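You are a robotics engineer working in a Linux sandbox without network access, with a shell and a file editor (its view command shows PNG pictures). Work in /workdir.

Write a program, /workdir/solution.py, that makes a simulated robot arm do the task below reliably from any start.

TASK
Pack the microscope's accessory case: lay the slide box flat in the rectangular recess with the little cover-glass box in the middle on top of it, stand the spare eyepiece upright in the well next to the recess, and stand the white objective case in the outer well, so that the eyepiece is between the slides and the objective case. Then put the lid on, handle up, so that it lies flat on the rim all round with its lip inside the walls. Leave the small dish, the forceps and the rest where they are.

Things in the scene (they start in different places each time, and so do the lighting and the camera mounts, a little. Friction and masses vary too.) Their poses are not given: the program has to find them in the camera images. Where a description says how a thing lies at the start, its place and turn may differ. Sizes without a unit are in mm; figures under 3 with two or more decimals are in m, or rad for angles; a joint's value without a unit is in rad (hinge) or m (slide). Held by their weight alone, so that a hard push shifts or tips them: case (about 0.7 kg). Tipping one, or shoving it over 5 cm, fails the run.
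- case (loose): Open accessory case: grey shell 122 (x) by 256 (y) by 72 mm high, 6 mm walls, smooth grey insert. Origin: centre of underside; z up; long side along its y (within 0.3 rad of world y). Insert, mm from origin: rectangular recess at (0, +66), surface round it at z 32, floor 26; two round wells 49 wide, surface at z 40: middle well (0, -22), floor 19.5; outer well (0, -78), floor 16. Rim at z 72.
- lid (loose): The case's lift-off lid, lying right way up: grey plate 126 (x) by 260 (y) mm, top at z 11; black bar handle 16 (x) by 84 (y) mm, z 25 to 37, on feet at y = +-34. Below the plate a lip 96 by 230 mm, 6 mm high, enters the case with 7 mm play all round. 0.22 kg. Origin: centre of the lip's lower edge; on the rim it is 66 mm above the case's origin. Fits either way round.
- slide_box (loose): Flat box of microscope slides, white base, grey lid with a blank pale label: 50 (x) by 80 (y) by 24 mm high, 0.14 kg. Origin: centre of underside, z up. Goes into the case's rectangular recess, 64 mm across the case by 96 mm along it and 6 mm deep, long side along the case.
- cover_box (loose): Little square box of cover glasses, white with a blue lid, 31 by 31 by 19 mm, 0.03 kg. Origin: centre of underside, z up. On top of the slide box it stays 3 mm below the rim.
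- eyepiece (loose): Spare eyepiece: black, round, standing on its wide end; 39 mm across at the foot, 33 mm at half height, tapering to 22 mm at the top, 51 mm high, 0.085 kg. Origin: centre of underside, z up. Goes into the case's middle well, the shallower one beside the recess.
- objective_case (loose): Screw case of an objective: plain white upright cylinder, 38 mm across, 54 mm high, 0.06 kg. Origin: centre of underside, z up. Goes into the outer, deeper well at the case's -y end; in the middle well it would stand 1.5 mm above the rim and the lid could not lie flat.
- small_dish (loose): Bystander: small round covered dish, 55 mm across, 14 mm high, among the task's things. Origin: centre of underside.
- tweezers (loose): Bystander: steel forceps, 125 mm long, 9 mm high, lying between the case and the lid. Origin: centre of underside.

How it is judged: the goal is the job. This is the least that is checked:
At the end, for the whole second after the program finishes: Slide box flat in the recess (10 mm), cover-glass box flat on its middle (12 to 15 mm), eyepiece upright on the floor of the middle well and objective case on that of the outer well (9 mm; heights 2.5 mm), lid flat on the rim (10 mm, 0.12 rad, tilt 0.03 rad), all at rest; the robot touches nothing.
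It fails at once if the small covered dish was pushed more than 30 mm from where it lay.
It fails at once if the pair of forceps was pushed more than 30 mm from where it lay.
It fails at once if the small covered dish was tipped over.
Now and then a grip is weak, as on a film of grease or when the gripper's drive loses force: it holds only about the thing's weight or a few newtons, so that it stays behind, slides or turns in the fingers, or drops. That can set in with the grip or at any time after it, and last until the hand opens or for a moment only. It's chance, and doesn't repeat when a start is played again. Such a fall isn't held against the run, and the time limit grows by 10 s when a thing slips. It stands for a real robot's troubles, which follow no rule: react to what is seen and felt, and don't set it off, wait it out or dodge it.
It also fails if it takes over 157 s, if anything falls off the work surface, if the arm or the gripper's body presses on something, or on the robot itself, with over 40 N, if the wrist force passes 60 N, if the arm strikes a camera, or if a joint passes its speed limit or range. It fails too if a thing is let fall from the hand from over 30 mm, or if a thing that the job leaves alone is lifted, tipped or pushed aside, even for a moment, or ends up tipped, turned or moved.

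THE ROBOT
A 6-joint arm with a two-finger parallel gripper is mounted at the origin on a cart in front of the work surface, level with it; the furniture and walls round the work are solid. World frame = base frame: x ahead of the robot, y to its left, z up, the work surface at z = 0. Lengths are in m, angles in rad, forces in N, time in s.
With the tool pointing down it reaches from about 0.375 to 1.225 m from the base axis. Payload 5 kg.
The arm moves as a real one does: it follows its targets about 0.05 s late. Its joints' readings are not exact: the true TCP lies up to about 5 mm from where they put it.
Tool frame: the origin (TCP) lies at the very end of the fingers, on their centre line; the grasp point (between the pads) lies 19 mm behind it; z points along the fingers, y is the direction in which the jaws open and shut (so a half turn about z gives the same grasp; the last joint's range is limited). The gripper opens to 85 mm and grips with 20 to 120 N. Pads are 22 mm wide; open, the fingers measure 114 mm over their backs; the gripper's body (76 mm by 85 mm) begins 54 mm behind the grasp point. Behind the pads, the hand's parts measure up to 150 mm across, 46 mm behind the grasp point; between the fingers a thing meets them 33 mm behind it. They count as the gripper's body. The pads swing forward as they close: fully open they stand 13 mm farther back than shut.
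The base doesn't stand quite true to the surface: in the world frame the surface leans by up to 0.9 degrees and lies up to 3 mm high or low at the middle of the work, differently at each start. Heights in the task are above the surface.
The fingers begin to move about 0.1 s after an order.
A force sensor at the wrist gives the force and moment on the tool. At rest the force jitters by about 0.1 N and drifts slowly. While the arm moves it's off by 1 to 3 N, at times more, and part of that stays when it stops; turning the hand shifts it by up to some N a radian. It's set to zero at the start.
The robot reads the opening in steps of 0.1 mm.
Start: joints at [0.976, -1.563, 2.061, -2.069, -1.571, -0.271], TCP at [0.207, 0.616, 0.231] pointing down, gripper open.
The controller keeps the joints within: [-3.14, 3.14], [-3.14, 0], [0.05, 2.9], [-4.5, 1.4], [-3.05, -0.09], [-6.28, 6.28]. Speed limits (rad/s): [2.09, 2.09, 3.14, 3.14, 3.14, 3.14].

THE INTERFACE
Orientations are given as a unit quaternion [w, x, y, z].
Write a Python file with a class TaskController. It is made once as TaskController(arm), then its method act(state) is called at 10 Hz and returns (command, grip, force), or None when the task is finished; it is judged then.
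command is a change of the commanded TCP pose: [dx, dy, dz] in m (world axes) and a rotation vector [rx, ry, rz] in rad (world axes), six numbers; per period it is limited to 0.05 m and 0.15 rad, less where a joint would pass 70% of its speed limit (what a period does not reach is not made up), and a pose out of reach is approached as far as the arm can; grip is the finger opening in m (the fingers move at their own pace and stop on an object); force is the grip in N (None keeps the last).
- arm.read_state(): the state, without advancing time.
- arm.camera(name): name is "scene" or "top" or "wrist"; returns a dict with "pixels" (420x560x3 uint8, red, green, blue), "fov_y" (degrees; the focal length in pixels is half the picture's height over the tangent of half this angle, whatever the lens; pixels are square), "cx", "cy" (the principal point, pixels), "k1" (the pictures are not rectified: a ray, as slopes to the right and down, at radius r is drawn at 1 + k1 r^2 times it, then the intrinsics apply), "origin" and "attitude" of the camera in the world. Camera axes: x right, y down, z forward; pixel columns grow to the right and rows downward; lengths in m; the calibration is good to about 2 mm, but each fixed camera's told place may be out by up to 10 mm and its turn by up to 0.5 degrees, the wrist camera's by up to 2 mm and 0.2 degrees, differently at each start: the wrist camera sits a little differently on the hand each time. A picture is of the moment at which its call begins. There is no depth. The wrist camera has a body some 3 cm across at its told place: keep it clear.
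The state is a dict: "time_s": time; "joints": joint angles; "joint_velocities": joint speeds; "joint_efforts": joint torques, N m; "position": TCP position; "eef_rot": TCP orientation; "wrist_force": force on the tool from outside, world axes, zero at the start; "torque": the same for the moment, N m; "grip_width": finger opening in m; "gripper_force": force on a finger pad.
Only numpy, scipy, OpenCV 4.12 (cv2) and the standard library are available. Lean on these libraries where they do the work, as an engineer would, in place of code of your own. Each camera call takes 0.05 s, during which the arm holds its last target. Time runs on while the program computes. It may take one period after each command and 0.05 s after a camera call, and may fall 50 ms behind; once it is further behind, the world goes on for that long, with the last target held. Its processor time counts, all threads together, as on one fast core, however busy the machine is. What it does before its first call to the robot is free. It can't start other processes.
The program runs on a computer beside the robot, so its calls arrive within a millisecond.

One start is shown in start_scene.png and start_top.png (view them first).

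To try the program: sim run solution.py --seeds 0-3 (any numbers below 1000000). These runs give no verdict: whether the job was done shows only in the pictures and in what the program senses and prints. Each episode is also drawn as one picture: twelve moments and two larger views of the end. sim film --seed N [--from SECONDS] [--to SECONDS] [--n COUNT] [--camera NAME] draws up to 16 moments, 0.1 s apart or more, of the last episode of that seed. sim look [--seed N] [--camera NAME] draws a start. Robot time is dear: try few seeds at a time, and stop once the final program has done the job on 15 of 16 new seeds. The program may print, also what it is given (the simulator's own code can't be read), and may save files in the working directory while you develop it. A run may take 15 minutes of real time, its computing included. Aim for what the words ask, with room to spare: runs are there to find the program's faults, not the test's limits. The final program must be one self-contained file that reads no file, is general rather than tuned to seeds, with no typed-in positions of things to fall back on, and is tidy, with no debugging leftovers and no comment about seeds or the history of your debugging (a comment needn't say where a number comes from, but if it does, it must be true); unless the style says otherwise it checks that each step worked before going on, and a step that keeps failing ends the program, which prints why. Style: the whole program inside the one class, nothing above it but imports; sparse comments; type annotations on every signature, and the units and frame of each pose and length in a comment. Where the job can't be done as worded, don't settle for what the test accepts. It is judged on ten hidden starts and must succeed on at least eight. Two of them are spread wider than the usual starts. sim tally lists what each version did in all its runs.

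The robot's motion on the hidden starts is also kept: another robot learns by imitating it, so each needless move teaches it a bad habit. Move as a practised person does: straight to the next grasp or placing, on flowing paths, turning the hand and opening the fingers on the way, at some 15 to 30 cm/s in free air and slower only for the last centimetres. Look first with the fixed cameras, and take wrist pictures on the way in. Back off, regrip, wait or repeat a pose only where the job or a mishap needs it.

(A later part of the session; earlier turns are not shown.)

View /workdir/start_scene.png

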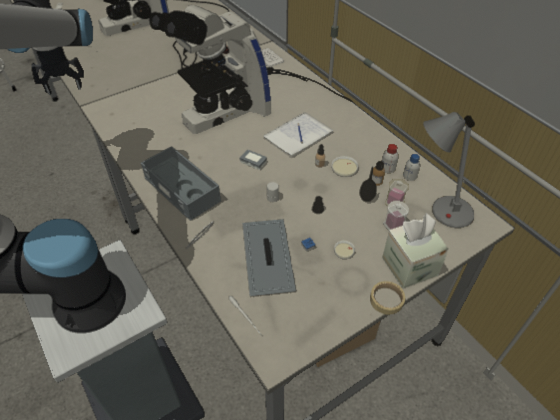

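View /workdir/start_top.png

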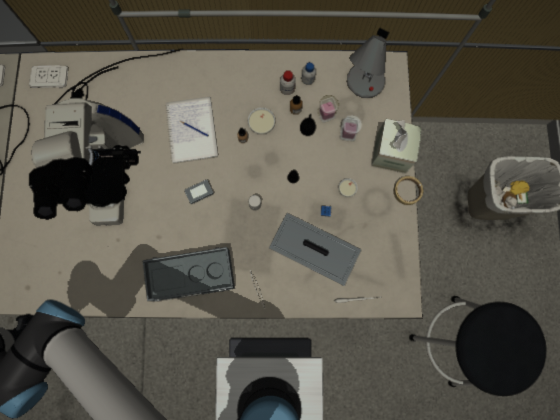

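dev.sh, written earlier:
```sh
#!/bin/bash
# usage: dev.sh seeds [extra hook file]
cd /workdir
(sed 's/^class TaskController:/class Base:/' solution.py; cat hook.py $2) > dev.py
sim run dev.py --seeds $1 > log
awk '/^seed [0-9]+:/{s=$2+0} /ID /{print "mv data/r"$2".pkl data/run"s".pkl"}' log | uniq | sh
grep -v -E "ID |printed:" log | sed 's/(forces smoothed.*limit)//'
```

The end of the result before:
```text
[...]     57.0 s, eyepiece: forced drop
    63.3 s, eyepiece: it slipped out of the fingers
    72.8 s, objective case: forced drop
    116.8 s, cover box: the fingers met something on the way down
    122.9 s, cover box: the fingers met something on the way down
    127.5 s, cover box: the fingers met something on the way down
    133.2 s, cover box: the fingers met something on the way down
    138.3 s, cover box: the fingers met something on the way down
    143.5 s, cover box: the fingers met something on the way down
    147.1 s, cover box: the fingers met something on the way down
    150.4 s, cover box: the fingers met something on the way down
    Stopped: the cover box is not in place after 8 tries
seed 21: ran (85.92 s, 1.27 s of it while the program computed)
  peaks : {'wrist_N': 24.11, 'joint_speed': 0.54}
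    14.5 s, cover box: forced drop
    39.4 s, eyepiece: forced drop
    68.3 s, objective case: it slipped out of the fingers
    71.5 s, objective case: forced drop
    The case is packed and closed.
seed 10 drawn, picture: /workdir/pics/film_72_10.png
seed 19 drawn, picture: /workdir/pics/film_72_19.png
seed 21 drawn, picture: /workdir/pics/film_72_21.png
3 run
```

```bash
cd /workdir; cat > fin.py <<'E'
from rep import *
# last wrist picture over the open case, and the last picture of the run
ims=[]
for r in sys.argv[1:]:
    d=pickle.load(open(f'data/run{r}.pkl','rb'))
    for n in ('cover box','objective case','lid'):
        F=[f for f in d['fits'] if f['name']==n and f['by'] in('confirm','try_rest')] or d['fits']
        im=d['shots'][F[-1]['idx'][-1]][1]['pixels'][:,:,::-1].copy();cv2.putText(im,'%s %.0fs'%(r,F[-1]['t']),(5,30),0,1,(0,0,255),2);ims.append(im)
sheet(ims,'o.png',6,.6)
E
python3 fin.py 10 21 19
```

View /workdir/o.png

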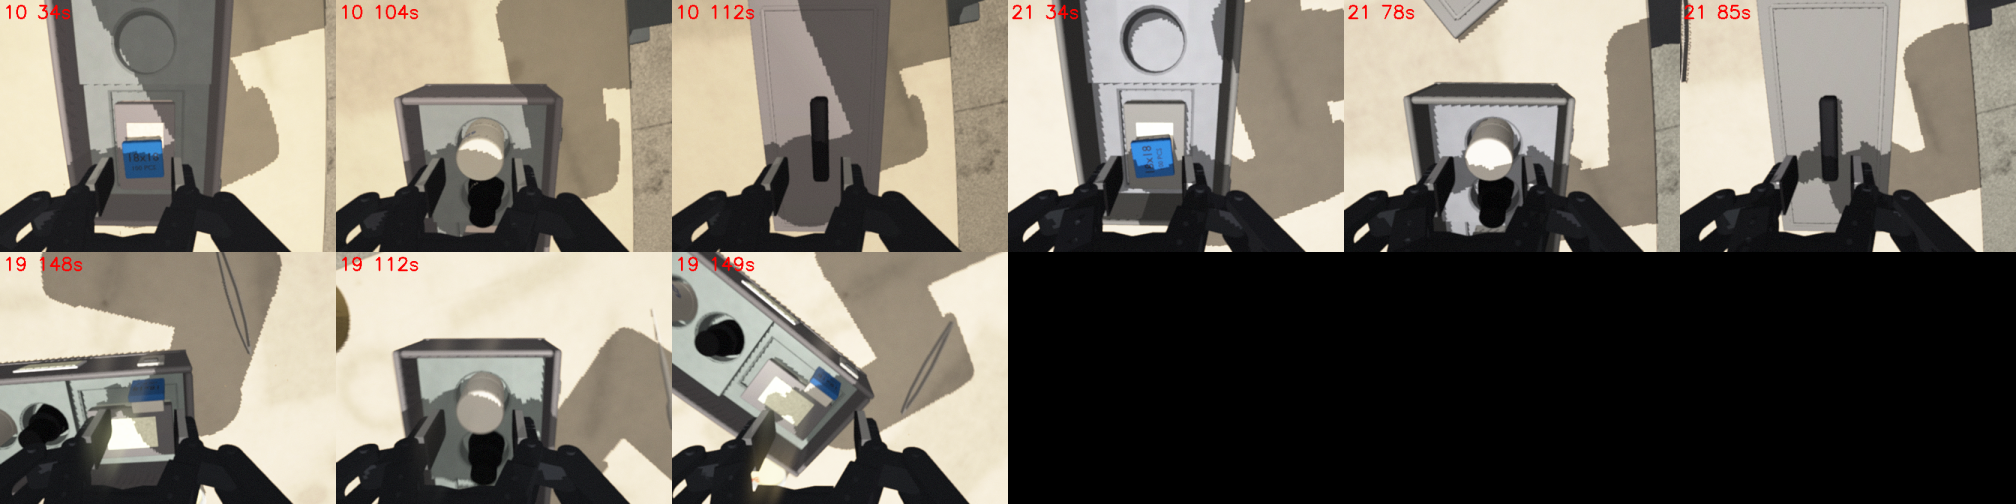

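```bash
cd /workdir; ./dev.sh 100-107 | grep -v drawn; python3 st.py $(seq 100 107); python3 fin.py $(seq 100 107); python3 - <<'E'
from rep import *
d=pickle.load(open('data/run100.pkl','rb'));t=np.array([l[0]['time_s'] for l in d['log']]);p=np.array([l[0]['position'] for l in d['log']]);y=np.array([l[1][3] for l in d['log']]);w=np.array([l[0]['grip_width'] for l in d['log']])
v=np.linalg.norm(np.diff(p,axis=0),axis=1)/np.diff(t)
im=np.full((900,1900,3),255,np.uint8)
for a,c,o,s in((np.r_[0,v],(0,0,255),300,900),(p[:,2],(255,0,0),300,900),(y,(0,128,0),400,30),(w,(0,0,0),560,800)): cv2.polylines(im,[np.c_[t*45,o-a*s].astype(np.int32)],False,c,1,cv2.LINE_AA)
cv2.polylines(im,[np.c_[800-p[:,1]*1200,890-p[:,2]*1200].astype(np.int32)],False,(0,0,0),1,cv2.LINE_AA);cv2.polylines(im,[np.c_[1600-p[:,1]*500,980-p[:,0]*500].astype(np.int32)],False,(0,0,0),1,cv2.LINE_AA)
cv2.imwrite('w.png',im)
E
```

View /workdir/o.png

View /workdir/w.png

```text
seed 100: ran (44.11 s, 0.86 s of it while the program computed)
  peaks : {'wrist_N': 13.27, 'joint_speed': 0.6}
    35.1 s, lid: it slipped out of the fingers
    The case is packed and closed.
seed 101: ran (40.69 s, 0.34 s of it while the program computed)
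  peaks : {'wrist_N': 15.17, 'joint_speed': 0.53}
    The case is packed and closed.
seed 102: ran (44.13 s, 0.78 s of it while the program computed)
  peaks : {'wrist_N': 19.82, 'joint_speed': 0.37}
    35.1 s, lid: it slipped out of the fingers
    The case is packed and closed.
seed 103: ran (39.3 s, 0.35 s of it while the program computed)
  peaks : {'wrist_N': 19.36, 'joint_speed': 0.44}
    The case is packed and closed.
seed 104: ran (44.08 s, 0.33 s of it while the program computed)
  peaks : {'wrist_N': 20.65, 'joint_speed': 0.58}
    The case is packed and closed.
seed 105: ran (42.98 s, 0.33 s of it while the program computed)
  peaks : {'wrist_N': 15.62, 'joint_speed': 0.32}
    The case is packed and closed.
seed 106: stopped at 28.50 s: the force at the wrist passed 60 N (28.5 s, 0.33 s of it while the program computed)
  peaks : {'wrist_N': 76.57, 'joint_speed': 0.55}
seed 107: ran (41.78 s, 0.33 s of it while the program computed)
  peaks : {'wrist_N': 15.22, 'joint_speed': 0.41}
    The case is packed and closed.
8 run
100 case range [1.2 4.3 5.1 3. ] cpu max 0.620
101 case range [0.5 2.5 0.9 4.7] cpu max 0.063
 run 102 gf dip 34.95 6.594132408499718
102 case range [0.5 3.6 0.5 4.2] cpu max 0.498
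103 case range [0.4 1.7 0.5 3.1] cpu max 0.062
104 case range [0.4 2.4 1.  5. ] cpu max 0.070
105 case range [0.4 0.7 1.3 4.7] cpu max 0.060
106 case range [0.3 1.2 0.9 2. ] cpu max 0.079
107 case range [0.2 0.8 1.3 2.4] cpu max 0.061
early cover                        n  8 mean  0.55 min -0.70 max  2.50
early eyepiece                     n  8 mean -0.54 min -3.20 max  1.00
early lid                          n  7 mean -1.87 min -3.30 max -0.60
early objective                    n  7 mean -1.19 min -2.40 max -0.40
early slide                        n  8 mean -0.07 min -1.70 max  1.50
q confirm cover box                n  8 mean  0.99 min  0.97 max  1.00
q confirm eyepiece                 n  7 mean  0.92 min  0.85 max  0.96
q confirm lid                      n  7 mean  0.88 min  0.78 max  0.91
q confirm objective case           n  7 mean  0.79 min  0.71 max  0.87
q confirm slide box                n  8 mean  0.84 min  0.74 max  0.92
q inspect_hold cover box           n 17 mean  0.96 min  0.43 max  1.00
q inspect_hold eyepiece            n 16 mean  0.89 min  0.80 max  0.96
q inspect_hold lid                 n 14 mean  0.83 min  0.78 max  0.89
q inspect_hold objective case      n 14 mean  0.74 min  0.64 max  0.82
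q inspect_hold slide box           n 16 mean  0.77 min  0.65 max  0.82
q locate cover box                 n 16 mean  0.99 min  0.89 max  1.00
q locate eyepiece                  n 16 mean  0.93 min  0.83 max  1.00
q locate lid                       n 16 mean  0.86 min  0.69 max  0.93
q locate objective case            n 14 mean  0.82 min  0.67 max  0.89
q locate slide box                 n 16 mean  0.93 min  0.84 max  1.00
q track_case case                  n 92 mean  0.55 min  0.31 max  0.71
q try_rest lid                     n  2 mean  0.89 min  0.87 max  0.91
xy cover box                       n  8 mean  0.45 min  0.23 max  0.77
xy eyepiece                        n  7 mean  0.49 min  0.22 max  0.74
xy lid                             n  7 mean  0.74 min  0.30 max  1.25
xy objective case                  n  7 mean  0.59 min  0.40 max  0.79
xy slide box                       n  8 mean  0.56 min  0.22 max  1.11
z cover box                        n  8 mean  0.77 min -0.79 max  2.66
z eyepiece                         n  7 mean  0.03 min -2.85 max  1.49
z lid                              n  7 mean -0.92 min -1.86 max  0.67
z objective case                   n  7 mean -0.65 min -2.89 max  0.59
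z slide box                        n  8 mean  0.63 min -1.32 max  3.93
```

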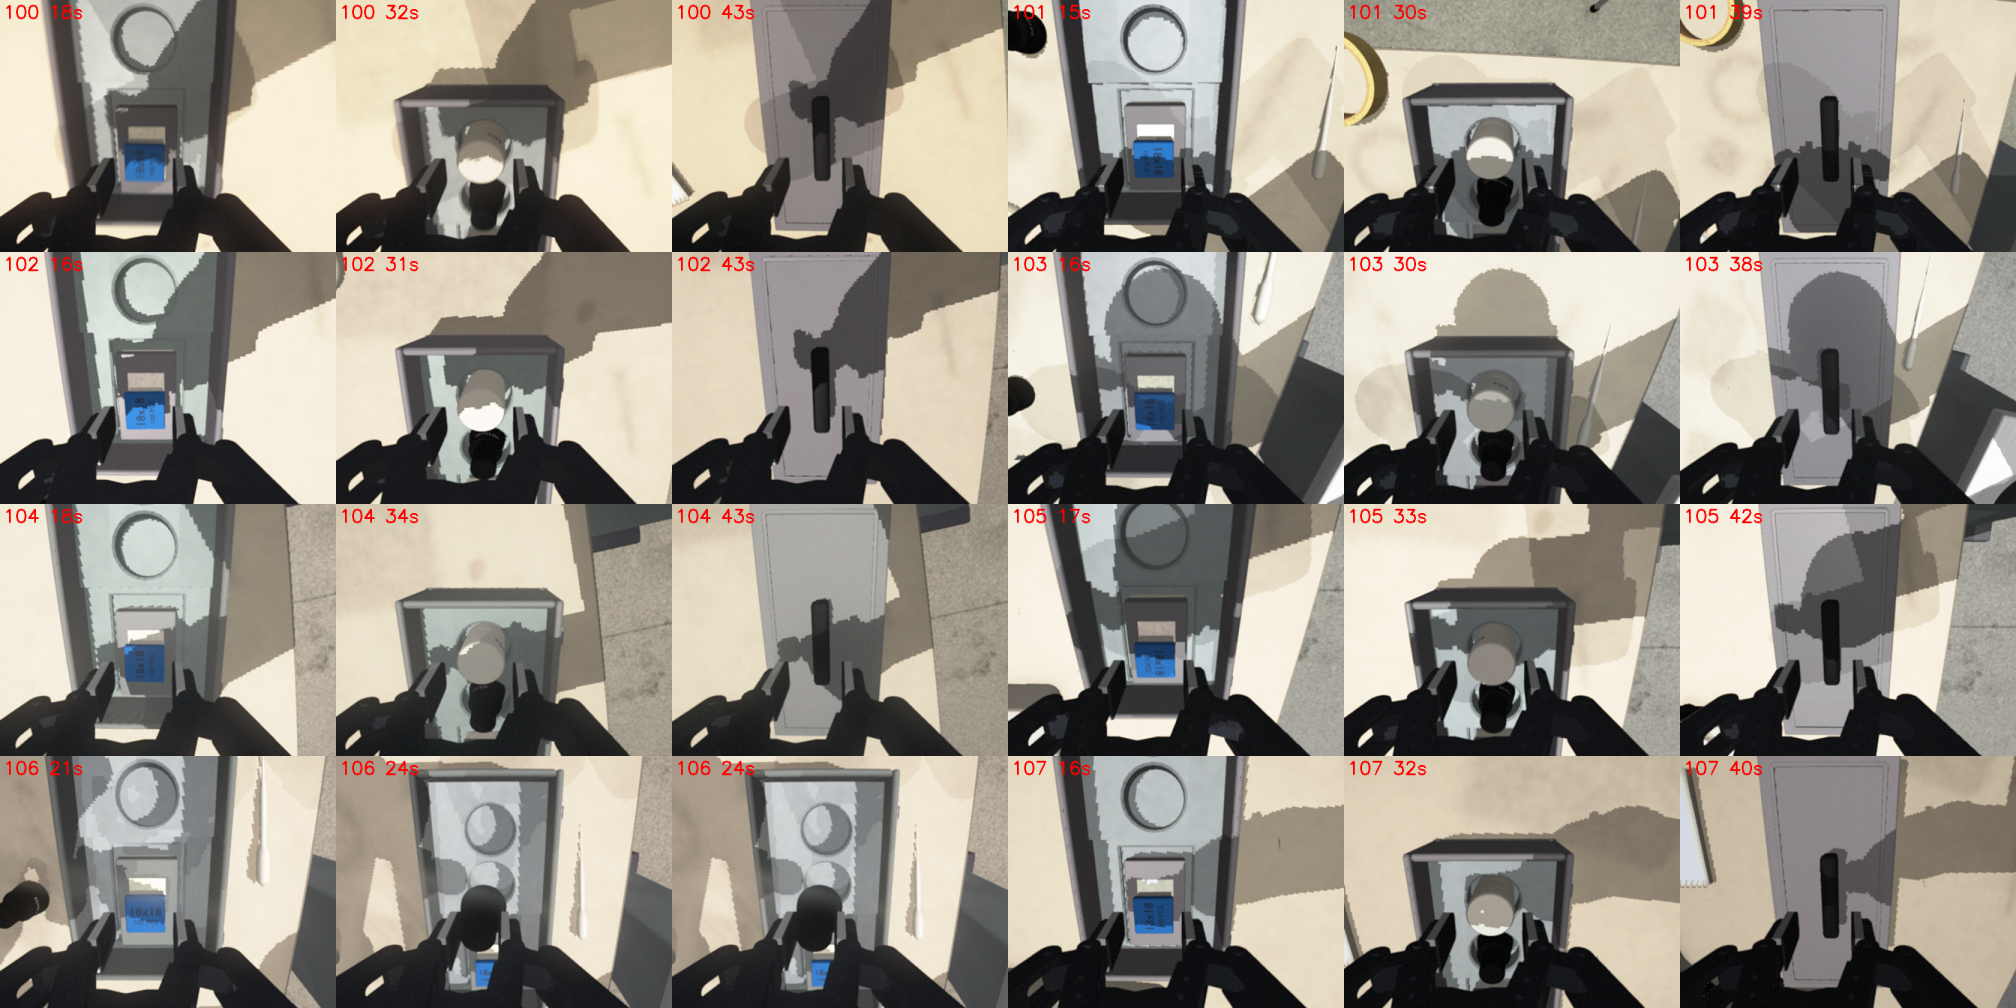

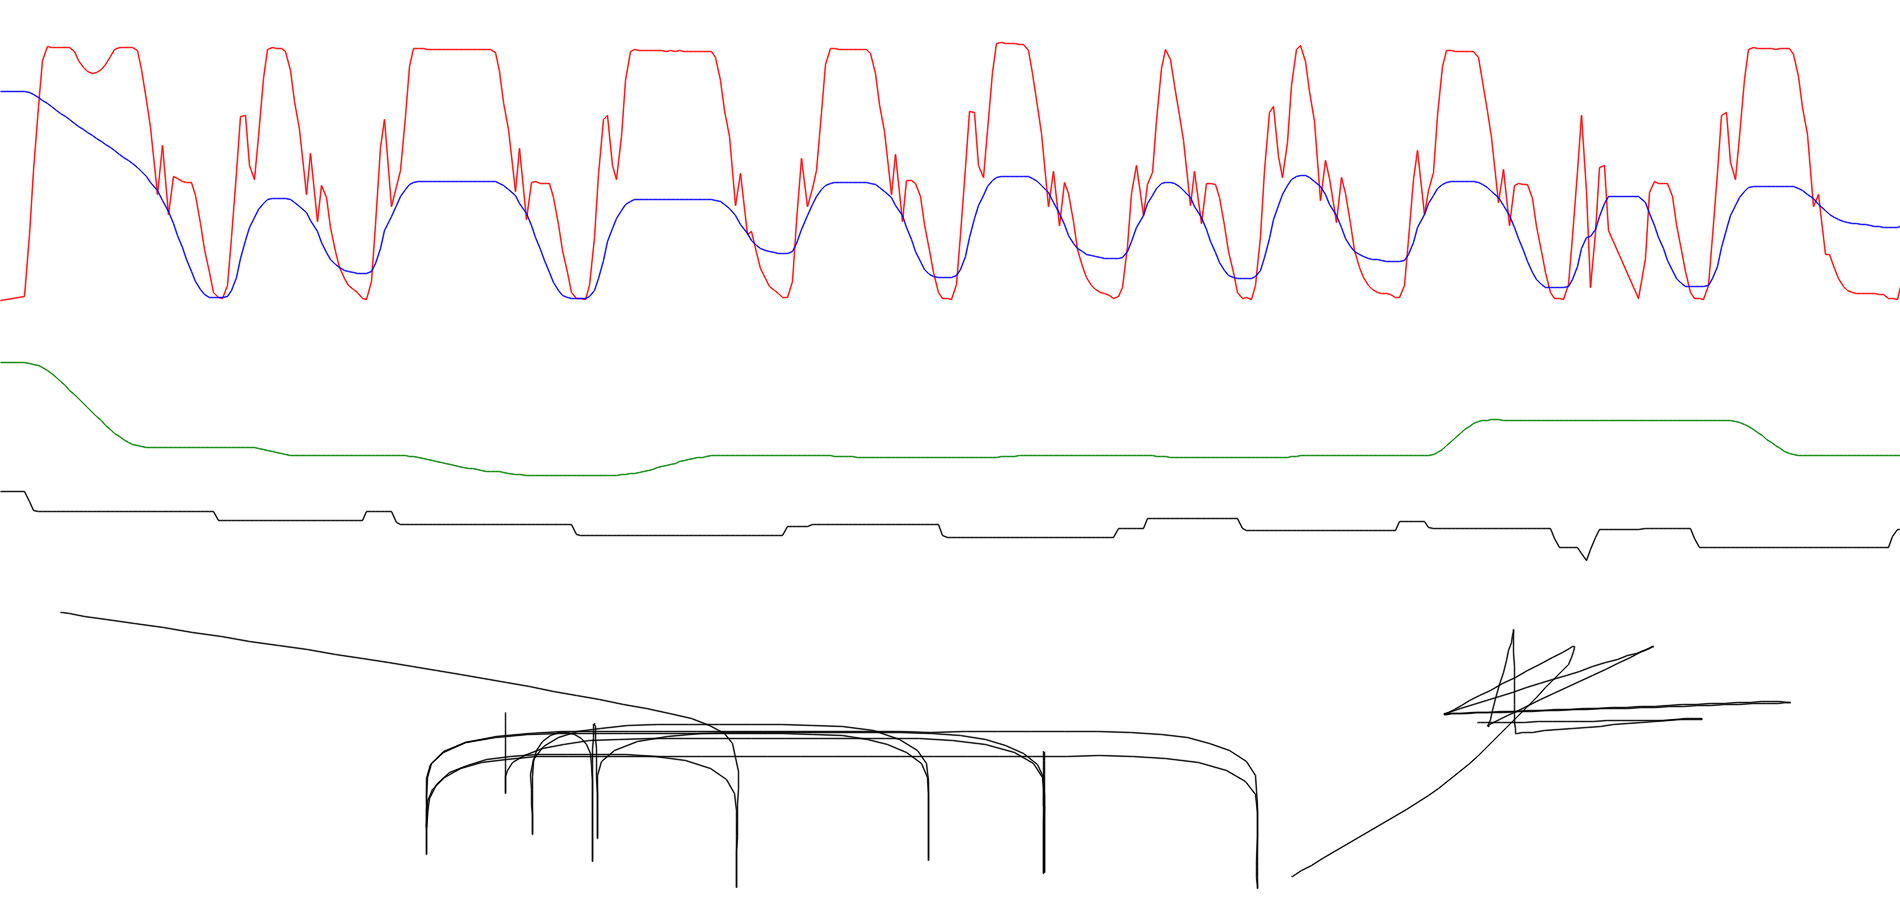

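```bash
cd /workdir && cat -n solution.py | sed -n 1,480p
```

```bash
cd /workdir && cat -n solution.py | sed -n 480,1000p
```

```bash
cd /workdir && python3 rep.py 106 20 29 v | tail -80; cat hook.py; cat dev.sh; cat ed.py
```

```text
     1	from collections import deque
     2	from collections.abc import Callable, Generator, Iterator, Sequence
     3	from types import SimpleNamespace
     4	from typing import Any, NamedTuple
     5	
     6	import cv2
     7	import numpy as np
     8	from scipy.spatial.transform import Rotation
     9	
    10	
    11	class TaskController:
    12	    """Packs the accessory case and puts its lid on.
    13	
    14	    Lengths are in m, angles in rad and forces in N unless marked otherwise. A "pose" is a 4x4
    15	    matrix from a thing's frame to the world. A "stance" is the hand's [x, y, z, yaw, pitch] in
    16	    the world; at pitch 0 the fingers point down and yaw is the heading of the tool's x axis.
    17	    """
    18	
    19	    class Mishap(Exception):
    20	        """A step did not work out and has to be tried again."""
    21	
    22	    class Grasp(NamedTuple):
    23	        """A way to take hold; one that is not square to the thing only serves to move it to free bench."""
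    24	
    25	        stance: np.ndarray
    26	        opening: float
    27	        price: float
    28	        square: bool = True
    29	
    30	    JOB = ("slide box", "cover box", "eyepiece", "objective case", "lid")
    31	    ROUND = ("eyepiece", "objective case")
    32	
    33	    # Prisms in mm, in the thing's frame: (diameter or x, y size), z from, z to, [x, y centre].
    34	    BULK = {"case": ((122, 256), 0, 72), "lid": ((126, 260), 0, 11), "slide box": ((50, 80), 0, 24),
    35	            "cover box": ((31, 31), 0, 19), "eyepiece": ((39,), 0, 51), "objective case": ((38,), 0, 54)}
    36	    SILHOUETTES = {
    37	        "case": [((122, 256), 0, 70)],
    38	        "lid": [((126, 260), 6, 11)],
    39	        "slide box": [((50, 80), 14, 24)],
    40	        "cover box": [((30.6, 30.6), 14, 19)],
    41	        "eyepiece": [((37.4,), 0, 6), ((31.4,), 6, 26.5), ((21.2,), 26.5, 51)],
    42	        "objective case": [((37,), 0, 54)],
    43	    }
    44	    MARKS = {
    45	        "case": [((110, 114), 32, 32, (0, 65)), ((110, 130), 40, 40, (0, -57)), ((64, 96), 32, 32, (0, 66)),
    46	                 ((49,), 40, 40, (0, -22)), ((49,), 40, 40, (0, -78))],
    47	        "lid": [((16, 84), 27, 35)],
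    48	        "slide box": [((31, 50), 24, 24)],
    49	        "objective case": [((37,), 54, 54)],
    50	    }
    51	    # Seen from above: height (m), turns to try, least score, and (cue, inner size, outer size in mm, sign).
    52	    LOOKS = {
    53	        "lid": (0.02, np.arange(0, np.pi, np.pi / 24), 1.0, [("grey", (126, 260), (146, 280), 1),
    54	                                                             ("light", (14, 80), (40, 110), -1)]),
    55	        "case": (0.05, np.arange(-0.5, 0.51, 0.1), 0.4, [("grey", (126, 260), (146, 280), 1)]),
    56	        "cover box": (0.019, [0], 0.4, [("blue", (32,), (56,), 1)]),
    57	        "eyepiece": (0.025, [0], 0.5, [("dark", (36,), (66,), 1)]),
    58	        "slide box": (0.024, np.arange(0, np.pi, np.pi / 12), 0.5, [("grey", (52, 82), (68, 98), 1),
    59	                                                                    ("light", (28, 48), (48, 78), 1)]),
    60	        "objective case": (0.054, [0], 0.4, [("white", (36,), (52,), 1)]),
    61	    }
    62	    # The blob that gives a dropped thing away, even inside the case.
    63	    BLOBS = {"lid": ("light", (14, 80), (40, 110), -1), "slide box": ("light", (28, 48), (48, 78), 1),
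    64	             "cover box": ("tint", (26,), (56,), 1), "eyepiece": ("light", (28,), (66,), -1),
    65	             "objective case": ("tint", (34,), (76,), -1)}
    66	    # The other ways a thing can come to rest, as rotation vectors from upright.
    67	    RESTS = {"slide box": [(np.pi, 0, 0), (np.pi / 2, 0, 0), (0, np.pi / 2, 0)], "cover box": [(np.pi, 0, 0), (np.pi / 2, 0, 0)],
    68	             "eyepiece": [(0, 1.72, 0)], "objective case": [(0, np.pi / 2, 0)], "lid": []}
    69	    # Height of the TCP above the thing's underside, its width there, and the opening on the way in (m).
    70	    GRIPS = {"slide box": (0.0075, 0.050, 0.061), "cover box": (0.006, 0.031, 0.045),
    71	             "eyepiece": (0.031, 0.022, 0.044), "objective case": (0.029, 0.038, 0.052),
    72	             "lid": (0.017, 0.016, 0.040)}
    73	    # Where each thing's origin belongs, in the case's frame (m).
    74	    SEATS = {"slide box": (0, 0.066, 0.026), "cover box": (0, 0.066, 0.050), "eyepiece": (0, -0.022, 0.0195),
    75	             "objective case": (0, -0.078, 0.016), "lid": (0, 0, 0.066)}
    76	
    77	    PERIOD = 0.1  # s
    78	    SPEED, ACCELERATION, TURN_RATE = 0.28, 0.7, 1.45  # m/s, m/s^2, rad/s
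    79	    CREEP = 0.007  # m/s, for the last millimetres before contact
    80	    GRIP_FORCE = 20.0
    81	    CARRY, CRUISE = 0.11, 0.135  # heights above the bench of a carried thing's underside and of the empty TCP
    82	    CAMERA = np.array([0.079, 0.017, -0.142])  # wrist camera in the tool frame
    83	    CLEAR = (0.76, -0.34, 0.30)  # world x max, y min, y max of the room between the bench's tall equipment
    84	    WRIST = np.array([0, 0, -0.29])  # the arm's wrist in the tool frame
    85	    TAPER = (33 - 22) / 25.5  # of the eyepiece's upper half: width lost per height
    86	    TRIES = 8
    87	
    88	    def __init__(self, arm: Any) -> None:
    89	        cv2.setNumThreads(1)
    90	        self.arm = arm
    91	        self.bulk = {name: self.prism(*part) for name, part in self.BULK.items()}
    92	        self.solids = {name: [self.prism(*p) for p in parts] for name, parts in self.SILHOUETTES.items()}
    93	        self.marks = {name: [self.prism(*p) for p in parts] for name, parts in self.MARKS.items()}
    94	        self.bench = np.stack(np.meshgrid(np.arange(0.24, 0.86, 0.003), np.arange(-0.54, 0.52, 0.003), [0]), -1)[:, :, 0]
    95	        self.work_area = np.all(abs(self.bench[..., :2] - (0.55, -0.02)) < (0.24, 0.42), axis=-1)
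    96	        self.poses: dict[str, np.ndarray] = {}
    97	        self.rough: dict[str, np.ndarray] = {}  # world positions as the top camera saw them
    98	        self.fixes: dict[str, np.ndarray] = {}  # world positions on the bench as the wrist camera saw them
    99	        self.moved: set[str] = set()
   100	        self.case_views: list[SimpleNamespace] = []
   101	        self.blocked: list[np.ndarray] = []  # stances that the hand could not get down to
   102	        self.disturbed = False  # something has fallen into the case
   103	        self.clutter = np.zeros((0, 3))  # world points of whatever else is on the bench
   104	        self.mount = np.zeros(3)  # error of the wrist camera's told place, tool frame
   105	        self.held = np.eye(4)  # the gripped thing in the tool frame
   106	        self.stance, self.target = np.zeros(5), np.eye(4)  # the hand as last commanded
   107	        self.speed = self.opening = self.gripped = self.narrowest = 0.0
   108	        self.state: dict[str, Any] = {}
   109	        self.forces: deque[np.ndarray] = deque(maxlen=8)
   110	        self.steps = self.work()
   111	
   112	    def act(self, state: dict[str, Any]) -> tuple[np.ndarray, float, float] | None:
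   113	        self.state = state
   114	        self.forces.append(np.array(state["wrist_force"]))
   115	        command = next(self.steps, None)
   116	        return None if command is None else (command, self.opening, self.GRIP_FORCE)
   117	
   118	    # ---- the job
   119	
   120	    def work(self) -> Iterator[np.ndarray]:
   121	        self.target = self.tool_pose(self.state)
   122	        self.stance = np.r_[self.target[:3, 3], self.heading(self.target), 0]
   123	        self.opening = self.state["grip_width"]
   124	        try:
   125	            self.survey()
   126	            for name in self.JOB:
   127	                if name == "lid" and self.disturbed:
   128	                    for other in self.JOB[1:-1]:
   129	                        yield from self.pack(other, lost=True)
   130	                yield from self.pack(name)
   131	        except self.Mishap as why:
   132	            print(f"Stopped: {why}")
   133	            return
   134	        print("The case is packed and closed.")
   135	
   136	    def pack(self, name: str, lost: bool = False) -> Iterator[np.ndarray]:
   137	        for _ in range(self.TRIES):
   138	            if lost:
   139	                yield from self.find(name)
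   140	                if self.in_place(name):
   141	                    return
   142	            lost = True
   143	            try:
   144	                square = yield from self.fetch(name)
   145	                if square and abs(self.upright_pitch()) < 0.45 and abs(self.stance[4]) < 0.5:
   146	                    yield from self.deliver(name)
   147	                    return
   148	                yield from self.put_aside(name, square)
   149	                lost = not square
   150	            except self.Mishap as why:
   151	                print(f"{self.state['time_s']:.1f} s, {name}: {why}")
   152	                self.disturbed |= name != self.JOB[0] and self.over("case", self.poses[name][:3, 3], 0.02)
   153	                yield from self.release()
   154	        yield from self.rise(self.ground(self.stance) + self.CRUISE, 0)
   155	        raise self.Mishap(f"the {name} is not in place after {self.TRIES} tries")
   156	
   157	    def fetch(self, name: str) -> Generator[np.ndarray, None, bool]:
   158	        """Takes hold of a thing; true if the grasp is square to it."""
   159	        self.poses[name] = self.expected(name)
   160	        grasp = self.choose_grasp(name)
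   161	        goal, self.opening = grasp.stance.copy(), grasp.opening
   162	        hand_on_thing = np.linalg.inv(self.poses[name]) @ self.hand_pose(goal)
   163	        felt = 0.02 * (self.fallen(name) or not grasp.square)  # the last part of the way in is felt out slowly
   164	        if self.crowding(goal, grasp.opening, self.obstacles(name, 0.13)) > 10:
   165	            felt = max(felt, self.ground(goal) + 0.075 - goal[2])
   166	        views: list[SimpleNamespace] = []
   167	
   168	        def look(view: SimpleNamespace, last: bool) -> np.ndarray:
   169	            if not self.locate(name, view, views) and last:
   170	                raise self.Mishap("it is not where it was expected")
   171	            goal[:] = self.stance_of(self.poses[name] @ hand_on_thing, goal[3])
   172	            goal[2] = max(goal[2], self.floor(goal[:3]) + 0.001 + 0.011 * abs(goal[4]))
   173	            return goal + (0, 0, felt, 0, 0)
   174	
   175	        bumped = yield from self.travel(goal + (0, 0, felt, 0, 0), self.ground(goal) + self.CRUISE, look)
   176	        while not bumped and self.stance[2] > goal[2] + 0.001:
   177	            yield self.step(self.stance - (0, 0, 0.0012, 0, 0))
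   178	            bumped = self.pushed() > 4
   179	        if bumped:
   180	            yield self.halt(0.002)
   181	            if self.stance[2] > goal[2] + 0.01:
   182	                self.blocked.append(goal)
   183	                raise self.Mishap("the fingers met something on the way down")
   184	        self.moved.add(name)
   185	        width = self.breadth(name, goal[3]) if self.fallen(name) else self.GRIPS[name][1]
   186	        if name == "eyepiece" or not grasp.square:
   187	            yield from self.grip(0.017, grasp.opening - 0.002)
   188	        else:
   189	            yield from self.grip(width - 0.005, width + 0.004)
   190	        hand = self.tool_pose(self.state)
   191	        self.held = np.linalg.inv(hand) @ self.poses[name]
   192	        self.held[1, 3] -= self.apply(self.held, self.bulk[name].mean(0))[1]  # the jaws centre it
   193	        if not np.allclose(hand[:3, :3], self.target[:3, :3], atol=0.02):  # the controller cut a command short
   194	            self.target = hand
   195	        return grasp.square
   196	
   197	    def deliver(self, name: str) -> Iterator[np.ndarray]:
   198	        self.poses["case"] = self.expected("case")
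   199	        above = np.array([0, 0, 0.002, 0, 0])
   200	
   201	        def look(view: SimpleNamespace, last: bool) -> np.ndarray:
   202	            self.inspect_hold(name, view)
   203	            if name != "lid" and not self.track_case(view) and last and not self.case_views:
   204	                print("The case is hard to make out; going by the top camera.")
   205	            return self.seat_stance(name) + above
   206	
   207	        for tries_left in (1, 0):
   208	            height = self.poses["case"][2, 3] + self.CARRY + self.held[2, 3]
   209	            if not (yield from self.travel(self.seat_stance(name) + above, height, look, name)):
   210	                yield from self.touch_down(name, self.seat_stance(name)[2])
   211	            if not tries_left or self.state["position"][2] < self.seat_stance(name)[2] + 0.007:
   212	                break
   213	            yield self.halt()
   214	            self.inspect_hold(name, self.wrist_view())
   215	            if self.stance[2] < self.seat_stance(name)[2] + 0.007:
   216	                break
   217	            print(f"{self.state['time_s']:.1f} s, {name}: it stands too high")
   218	            self.case_views.clear()
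   219	            yield from self.rise(height, 0, name)
   220	        yield from self.release()
   221	        last = name == self.JOB[-1]
   222	        yield from self.rise(self.poses["case"][2, 3] + (0.15 if last else 0.09), 0 if last else 0.13)
   223	        self.confirm(name, self.wrist_view())
   224	
   225	    def put_aside(self, name: str, turn: bool) -> Iterator[np.ndarray]:
   226	        """Sets the held thing on free bench, if wanted and possible a quarter turn nearer to upright."""
   227	        pitch, later = self.stance[4], (-np.pi / 4, np.pi / 4)
   228	        if turn and abs(self.upright_pitch()) < 1.0:
   229	            pitch, later = self.upright_pitch(), ()
   230	        elif turn:
   231	            pitch = -pitch
   232	        obstacles = self.obstacles(name, np.inf)
   233	        options = []
   234	        for spot in np.stack(np.meshgrid(np.arange(0.42, 0.71, 0.03), np.arange(-0.33, 0.22, 0.03)), -1).reshape(-1, 2):
   235	            distance = np.linalg.norm(obstacles[:, :2] - spot, axis=1)
   236	            price = 4 * np.linalg.norm(spot - self.stance[:2]) + 200 * max(0, 0.075 - distance.min())
   237	            for yaw in np.pi / 2 + np.pi * np.arange(-2, 1) if distance.min() > 0.035 else ():
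   238	                stance = np.r_[spot, self.ground(spot) + 0.012, yaw, pitch]
   239	                options.append((price + 0.5 * abs(yaw - self.stance[3]), stance, obstacles[distance < 0.2]))
   240	        if not options:
   241	            raise self.Mishap("there is no free bench")
   242	        best = np.inf
   243	        for price, stance, near in sorted(options, key=lambda option: option[0]):
   244	            if price < best:
   245	                price += sum(self.crowding(np.r_[stance[:4], slant], self.gripped + 0.012, near) for slant in {pitch, *later})
< truncated lines 246-266 >
...ot be found")
   267	
   268	    def look_round(self, name: str, place: np.ndarray) -> Generator[np.ndarray, None, bool]:
   269	        """Searches a wrist picture taken from high above a world place."""
   270	        stance = np.r_[np.clip(place[:2] + (0, 0.03), (0.38, -0.42), (0.76, 0.3)), self.ground(place) + 0.2, self.packing_yaw(), 0]
   271	        yield from self.travel(stance, stance[2])
   272	        yield self.step(self.stance)
   273	        view = self.wrist_view()
   274	        seats = [self.seat(name)[:3, 3]] if self.over("case", place, 0.03) else []
   275	        return self.identify(name, view, self.blobs(name, view) + seats, 0.5)
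   276	
   277	    def in_place(self, name: str) -> bool:
   278	        off = np.linalg.inv(self.seat(name)) @ self.poses[name]
   279	        skew = abs(off[1, 0]) if name in ("slide box", "lid") else 0
   280	        return bool(np.hypot(*off[:2, 3]) < 0.0065 and abs(off[2, 3]) < 0.007 and off[2, 2] > 0.99 and skew < 0.07)
   281	
   282	    def fallen(self, name: str) -> bool:
   283	        return bool(self.poses[name][2, 2] < 0.7)
   284	
   285	    def corners(self, name: str, pose: np.ndarray) -> np.ndarray:
   286	        """World points that span the thing."""
   287	        return self.apply(pose, np.vstack(self.solids[name]) if name == "eyepiece" else self.bulk[name])
   288	
   289	    def over(self, name: str, point: np.ndarray, margin: float = 0.0) -> bool:
   290	        local = self.apply(np.linalg.inv(self.poses[name]), point)
   291	        return bool(np.all(abs(local[:2]) < self.bulk[name].max(0)[:2] + margin))
   292	
   293	    def upright_pitch(self) -> float:
   294	        """The hand's pitch at which the held thing is upright."""
   295	        return float(np.arctan2(-self.held[0, 2], -self.held[2, 2]))
   296	
   297	    def seat(self, name: str) -> np.ndarray:
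   298	        return self.poses["case"] @ self.frame(self.SEATS[name])
   299	
   300	    def packing_yaw(self) -> float:
   301	        """Jaws across the case, camera towards its -y end and so away from the microscope."""
   302	        return self.heading(self.poses["case"]) - np.pi / 2
   303	
   304	    def seat_stance(self, name: str) -> np.ndarray:
   305	        """The stance that stands the held thing on its seat, however it sits in the fingers."""
   306	        stance = np.array([0, 0, 0, self.packing_yaw(), self.upright_pitch()])
   307	        stance[:3] = self.seat(name)[:3, 3] - self.hand_pose(stance)[:3, :3] @ self.held[:3, 3]
   308	        return stance
   309	
   310	    def choose_grasp(self, name: str) -> Grasp:
   311	        """The grasp that needs least turning while it keeps the hand, its camera and the wrist clear."""
   312	        final, obstacles = self.packing_yaw(), self.obstacles(name, 0.2 if name in self.moved else 0.13)
   313	        options = list(self.slanted_grasps(name) if self.fallen(name) else self.upright_grasps(name))
   314	        if name in self.moved and name != "lid":
   315	            options += self.skew_grasps(name)
   316	        best, least = options[0], np.inf
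   317	        for grasp in sorted(options, key=lambda option: option.price):
   318	            yaw = grasp.stance[3]
   319	            cost = grasp.price + 0.5 * abs(yaw - final) + 0.45 * abs(yaw - self.stance[3])
   320	            cost += 20 * sum(np.linalg.norm(grasp.stance[:2] - tried[:2]) < 0.015 and abs(np.sin(yaw - tried[3])) < 0.3
   321	                             for tried in self.blocked)
   322	            if cost < least and abs(yaw - final) <= np.pi:
   323	                cost += self.crowding(grasp.stance, grasp.opening, obstacles)
   324	                if cost < least:
   325	                    best, least = grasp, cost
   326	        return best
   327	
   328	    def upright_grasps(self, name: str) -> Iterator[Grasp]:
   329	        pose, (height, _, opening) = self.poses[name], self.GRIPS[name]
   330	        # Leaning keeps the wrist away from the microscope's tubes when the seat is close to them.
   331	        lean = np.clip((self.seat(name)[1, 3] - 0.34) / -self.WRIST[2], 0, 0.3)
   332	        point = self.apply(pose, np.array([0, 0, height + 0.01 * lean]))
   333	        spacing = np.pi / 18 if name in self.ROUND else np.pi / 2 if name == "cover box" else np.pi
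   334	        for yaw in self.heading(pose) + np.pi / 2 + spacing * np.arange(-54, 55):
   335	            sideways_tilt = abs(pose[1, 2] * np.cos(yaw) - pose[0, 2] * np.sin(yaw))
   336	            yield self.Grasp(np.r_[point, yaw, lean], opening, 10 * sideways_tilt)
   337	
   338	    def slanted_grasps(self, name: str) -> Iterator[Grasp]:
   339	        """Grasps of a fallen thing, slanted towards its top so that the opposite slant turns it by a quarter."""
   340	        pose = self.poses[name]
   341	        upside_down = pose[2, 2] < -0.7
   342	        toward = pose[:3, 1 if upside_down else 2]
   343	        for half_turns in np.arange(-2, 2.1, 0.5 if upside_down and name == "cover box" else 1):
   344	            yaw = np.arctan2(toward[1], toward[0]) + half_turns * np.pi
   345	            for side in (0, -1, 1) if upside_down else (0, np.cos(half_turns * np.pi)):
   346	                yield self.middle_grasp(name, yaw, side * np.pi / 4, 1 + side if side else 5, True)
   347	
   348	    def skew_grasps(self, name: str) -> list[Grasp]:
   349	        return [self.middle_grasp(name, self.packing_yaw() + turn, pitch, 9 + abs(pitch), False)
   350	                for turn in np.arange(-np.pi, np.pi, np.pi / 12) if self.breadth(name, self.packing_yaw() + turn) < 0.076
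   351	                for pitch in (0, -0.4, 0.4)]
   352	
   353	    def middle_grasp(self, name: str, yaw: float, pitch: float, price: float, square: bool) -> Grasp:
   354	        heights = self.corners(name, self.poses[name])[:, 2]
   355	        point = self.apply(self.poses[name], self.bulk[name].mean(0))
   356	        point[2] = max(point[2] - 0.008, heights.max() - 0.035, self.floor(point) + 0.005 + 0.009 * abs(pitch))
   357	        return self.Grasp(np.r_[point, yaw, pitch], min(self.breadth(name, yaw) + 0.012, 0.085), price, square)
   358	
   359	    def breadth(self, name: str, yaw: float) -> float:
   360	        """The thing's size between the jaws of a hand at this yaw."""
   361	        return float(np.ptp(self.corners(name, self.poses[name]) @ (np.sin(yaw), -np.cos(yaw), 0)))
   362	
   363	    def obstacles(self, name: str, reach: float) -> np.ndarray:
   364	        """World points on the sides of everything within reach of the named thing."""
   365	        points = [self.clutter]
   366	        for other in self.poses.keys() - {name}:
   367	            low, high = self.bulk[other].reshape(2, -1, 3)
   368	            rings = np.linspace(low, high, 5)
   369	            shell = np.linspace(rings, np.roll(rings, 1, axis=1), 1 if other in self.ROUND else 32).reshape(-1, 3)
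   370	            if other == "case":
   371	                shell = np.r_[shell, shell * (110 / 122, 244 / 256, 1)]
   372	            points.append(self.apply(self.expected(other), shell))
   373	        points = np.vstack(points)
   374	        return points[np.linalg.norm(points[:, :2] - self.poses[name][:2, 3], axis=1) < reach]
   375	
   376	    def crowding(self, stance: np.ndarray, opening: float, obstacles: np.ndarray) -> float:
   377	        """A penalty, 10 at touching, for nearing obstacles or for the camera or wrist leaving the clear room."""
   378	        hand = self.hand_pose(stance)
   379	        camera, wrist = self.apply(hand, np.array([self.CAMERA, self.WRIST]))
   380	        outside = max(0, camera[0] - self.CLEAR[0], (camera[0] > 0.62) * (self.CLEAR[1] - camera[1]),
   381	                      (camera[0] > 0.52) * (camera[1] - self.CLEAR[2]))
   382	        if abs(stance[4]) > 0.5:  # a slanted hand brings the arm's wrist joints low
   383	            outside += max(0, 0.38 - wrist[0], wrist[0] + 0.06 - self.CLEAR[0], wrist[1] + 0.08 - self.CLEAR[2],
   384	                           (wrist[0] > 0.58) * (self.CLEAR[1] + 0.1 - wrist[1])) * 5
   385	        local = self.apply(np.linalg.inv(hand), obstacles)
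   386	        gap = 0.014
   387	        for box in self.hand_boxes(opening):
   388	            beyond = np.maximum(box.min(0) - local, local - box.max(0))
   389	            gap = (np.linalg.norm(np.maximum(beyond, 0), axis=1) + np.minimum(beyond.max(1), 0)).min(initial=gap)
   390	        return 200 * outside + 10 * (1 - gap / 0.014) ** 2
   391	
   392	    # ---- motion
   393	
   394	    def step(self, stance: np.ndarray) -> np.ndarray:
   395	        """The command that moves the arm's target to a stance."""
   396	        before, self.stance, self.target = self.target, np.array(stance), self.hand_pose(stance)
   397	        turn = Rotation.from_matrix(self.target[:3, :3] @ before[:3, :3].T)
   398	        return np.r_[self.target[:3, 3] - before[:3, 3], turn.as_rotvec()]
   399	
   400	    def timed(self, path: np.ndarray, exit_speed: float) -> np.ndarray:
   401	        """Resamples a dense path of stances into one stance a period."""
   402	        moves = np.diff(path, axis=0)
   403	        length = np.linalg.norm(moves[:, :3], axis=1) + 1e-7
   404	        along = moves[:, :3] / length[:, None]
   405	        bend = np.linalg.norm(np.gradient(along, axis=0), axis=1) / length + 1e-6
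   406	        turn = np.linalg.norm(moves[:, 3:], axis=1) * (1 + abs(path[1:, 4])) / length + 1e-6
   407	        left = length[::-1].cumsum()[::-1]
   408	        speed = np.minimum(np.minimum(self.SPEED, self.TURN_RATE / turn), np.sqrt(self.ACCELERATION / bend))
   409	        if along[-1, 2] < -0.5:
   410	            aside = np.linalg.norm(path[1:, :2] - path[-1, :2], axis=1)
   411	            speed = np.minimum(speed, np.minimum((exit_speed or 0.03) + 4 * left, 0.13 + 1.5 * aside))
   412	        gain = 2 * self.ACCELERATION * np.r_[0, length.cumsum()]
   413	        square = np.r_[self.speed, speed[1:], exit_speed] ** 2
   414	        square = np.minimum.accumulate(square - gain) + gain
   415	        square = np.minimum.accumulate((square + gain)[::-1])[::-1] - gain
   416	        speed = np.sqrt(np.maximum(square, 1e-8))
   417	        time = np.r_[0, (2 * length / (speed[1:] + speed[:-1])).cumsum()]
   418	        ticks = np.linspace(0, time[-1], max(1, round(time[-1] / self.PERIOD)) + 1)[1:]
   419	        self.speed = exit_speed
   420	        return np.stack([np.interp(ticks, time, column) for column in path.T], axis=1)
   421	
   422	    def route(self, goal: np.ndarray, height: float) -> np.ndarray:
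   423	        """Stances up to a world height, across and down to the goal, with the corners rounded."""
   424	        start = self.stance
   425	        if np.linalg.norm(goal[:2] - start[:2]) < 0.015 and np.all(abs(goal[3:] - start[3:]) < 0.3) and start[2] > goal[2] + 0.04:
   426	            height = min(height, start[2] - 0.005)
   427	        corners = [start[:3], np.r_[goal[:2], max(height, goal[2])], goal[:3]]
   428	        if start[1] > 0.45 and np.interp(0.35, (goal[1], start[1]), (goal[0], start[0])) > 0.38:
   429	            corners.insert(1, np.array([0.39, 0.30, (start[2] + height) / 2]))  # round the microscope
   430	        elif goal[1] > 0.45 and start[0] > 0.42:
   431	            corners.insert(1, np.array([0.39, min(0.30, start[1] + 0.15), height]))
   432	        if start[2] < height - 0.005 and start[2] < 0.18:
   433	            corners.insert(1, np.r_[start[:2], height])
   434	        points, share = [corners[0]], np.linspace(0, 1, 30)[:, None]
   435	        for before, corner, after in zip(corners, corners[1:], corners[2:]):
   436	            ends = []
   437	            for leg in (before - corner, after - corner):
   438	                length = np.linalg.norm(leg) + 1e-9
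   439	                ends.append(corner + leg * (min(0.12 / length, 0.5) if leg[:2].any() else min(0.04 / length, 0.8)))
   440	            points.extend((1 - share) ** 2 * ends[0] + 2 * share * (1 - share) * corner + share ** 2 * ends[1])
   441	        points = np.array(points + [corners[-1]])
   442	        run = np.r_[0, np.linalg.norm(np.diff(points, axis=0), axis=1).cumsum()]
   443	        dense = np.linspace(0, run[-1], int(run[-1] / 0.002) + 3)
   444	        first = run[8] if np.array_equal(corners[1][:2], start[:2]) and corners[1][2] > start[2] else 0
   445	        done = np.clip((dense - first) / max(run[-12] - first, 1e-3), 0, 1)[:, None]
   446	        angles = start[3:] + (goal[3:] - start[3:]) * done ** 2 * (3 - 2 * done)
   447	        return np.c_[np.stack([np.interp(dense, run, column) for column in points.T], axis=1), angles]
   448	
   449	    def travel(self, goal: np.ndarray, height: float, look: Callable[[SimpleNamespace, bool], np.ndarray] | None = None,
   450	               load: str | None = None) -> Generator[np.ndarray, None, bool]:
   451	        """Moves to a stance that two wrist pictures correct on the way in; true if it bumps into something."""
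   452	        stances = self.timed(self.route(goal, height), self.CREEP if load else 0)
   453	        offset = np.linalg.norm(stances[:, :2] - goal[:2], axis=1)
   454	        sinking = np.diff(stances[:, 2], prepend=self.stance[2]) < 0
   455	        second = min(int(np.argmax((offset < 0.004) & sinking & (stances[:, 2] < height - 0.012))) + 1, len(stances) - 1)
   456	        first = int(np.clip(np.argmax(offset < 0.05) + 2, second - 4, second - 2))
   457	        wanted, shift, start = np.zeros(5), np.zeros(5), self.stance
   458	        for i, stance in enumerate(stances):
   459	            if load:
   460	                self.feel(load)
   461	            if i > second and self.pushed() > 8:
   462	                return True
   463	            if look and i in (first, second):
   464	                wanted = look(self.wrist_view(), i == second) - goal
   465	            while i >= second and np.linalg.norm((wanted - shift)[:3]) > 0.008:
   466	                shift += (wanted - shift) * 0.4
   467	                yield self.step((stances[i - 1] if i else start) + shift)
   468	            shift += (wanted - shift) * max(0.55, 1 / (len(stances) - i))
   469	            yield self.step(stance + shift)
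   470	        return False
   471	
   472	    def rise(self, height: float, exit_speed: float, load: str | None = None) -> Iterator[np.ndarray]:
   473	        if height > self.stance[2] + 0.003:
   474	            for stance in self.timed(np.linspace(self.stance, np.r_[self.stance[:2], height, self.stance[3:]], 30), exit_speed):
   475	                if load:
   476	                    self.feel(load)
   477	                yield self.step(stance)
   478	
   479	    def halt(self, lift: float = 0.0) -> np.ndarray:
   480	        """Takes back whatever part of a descent the arm has not made yet."""
```

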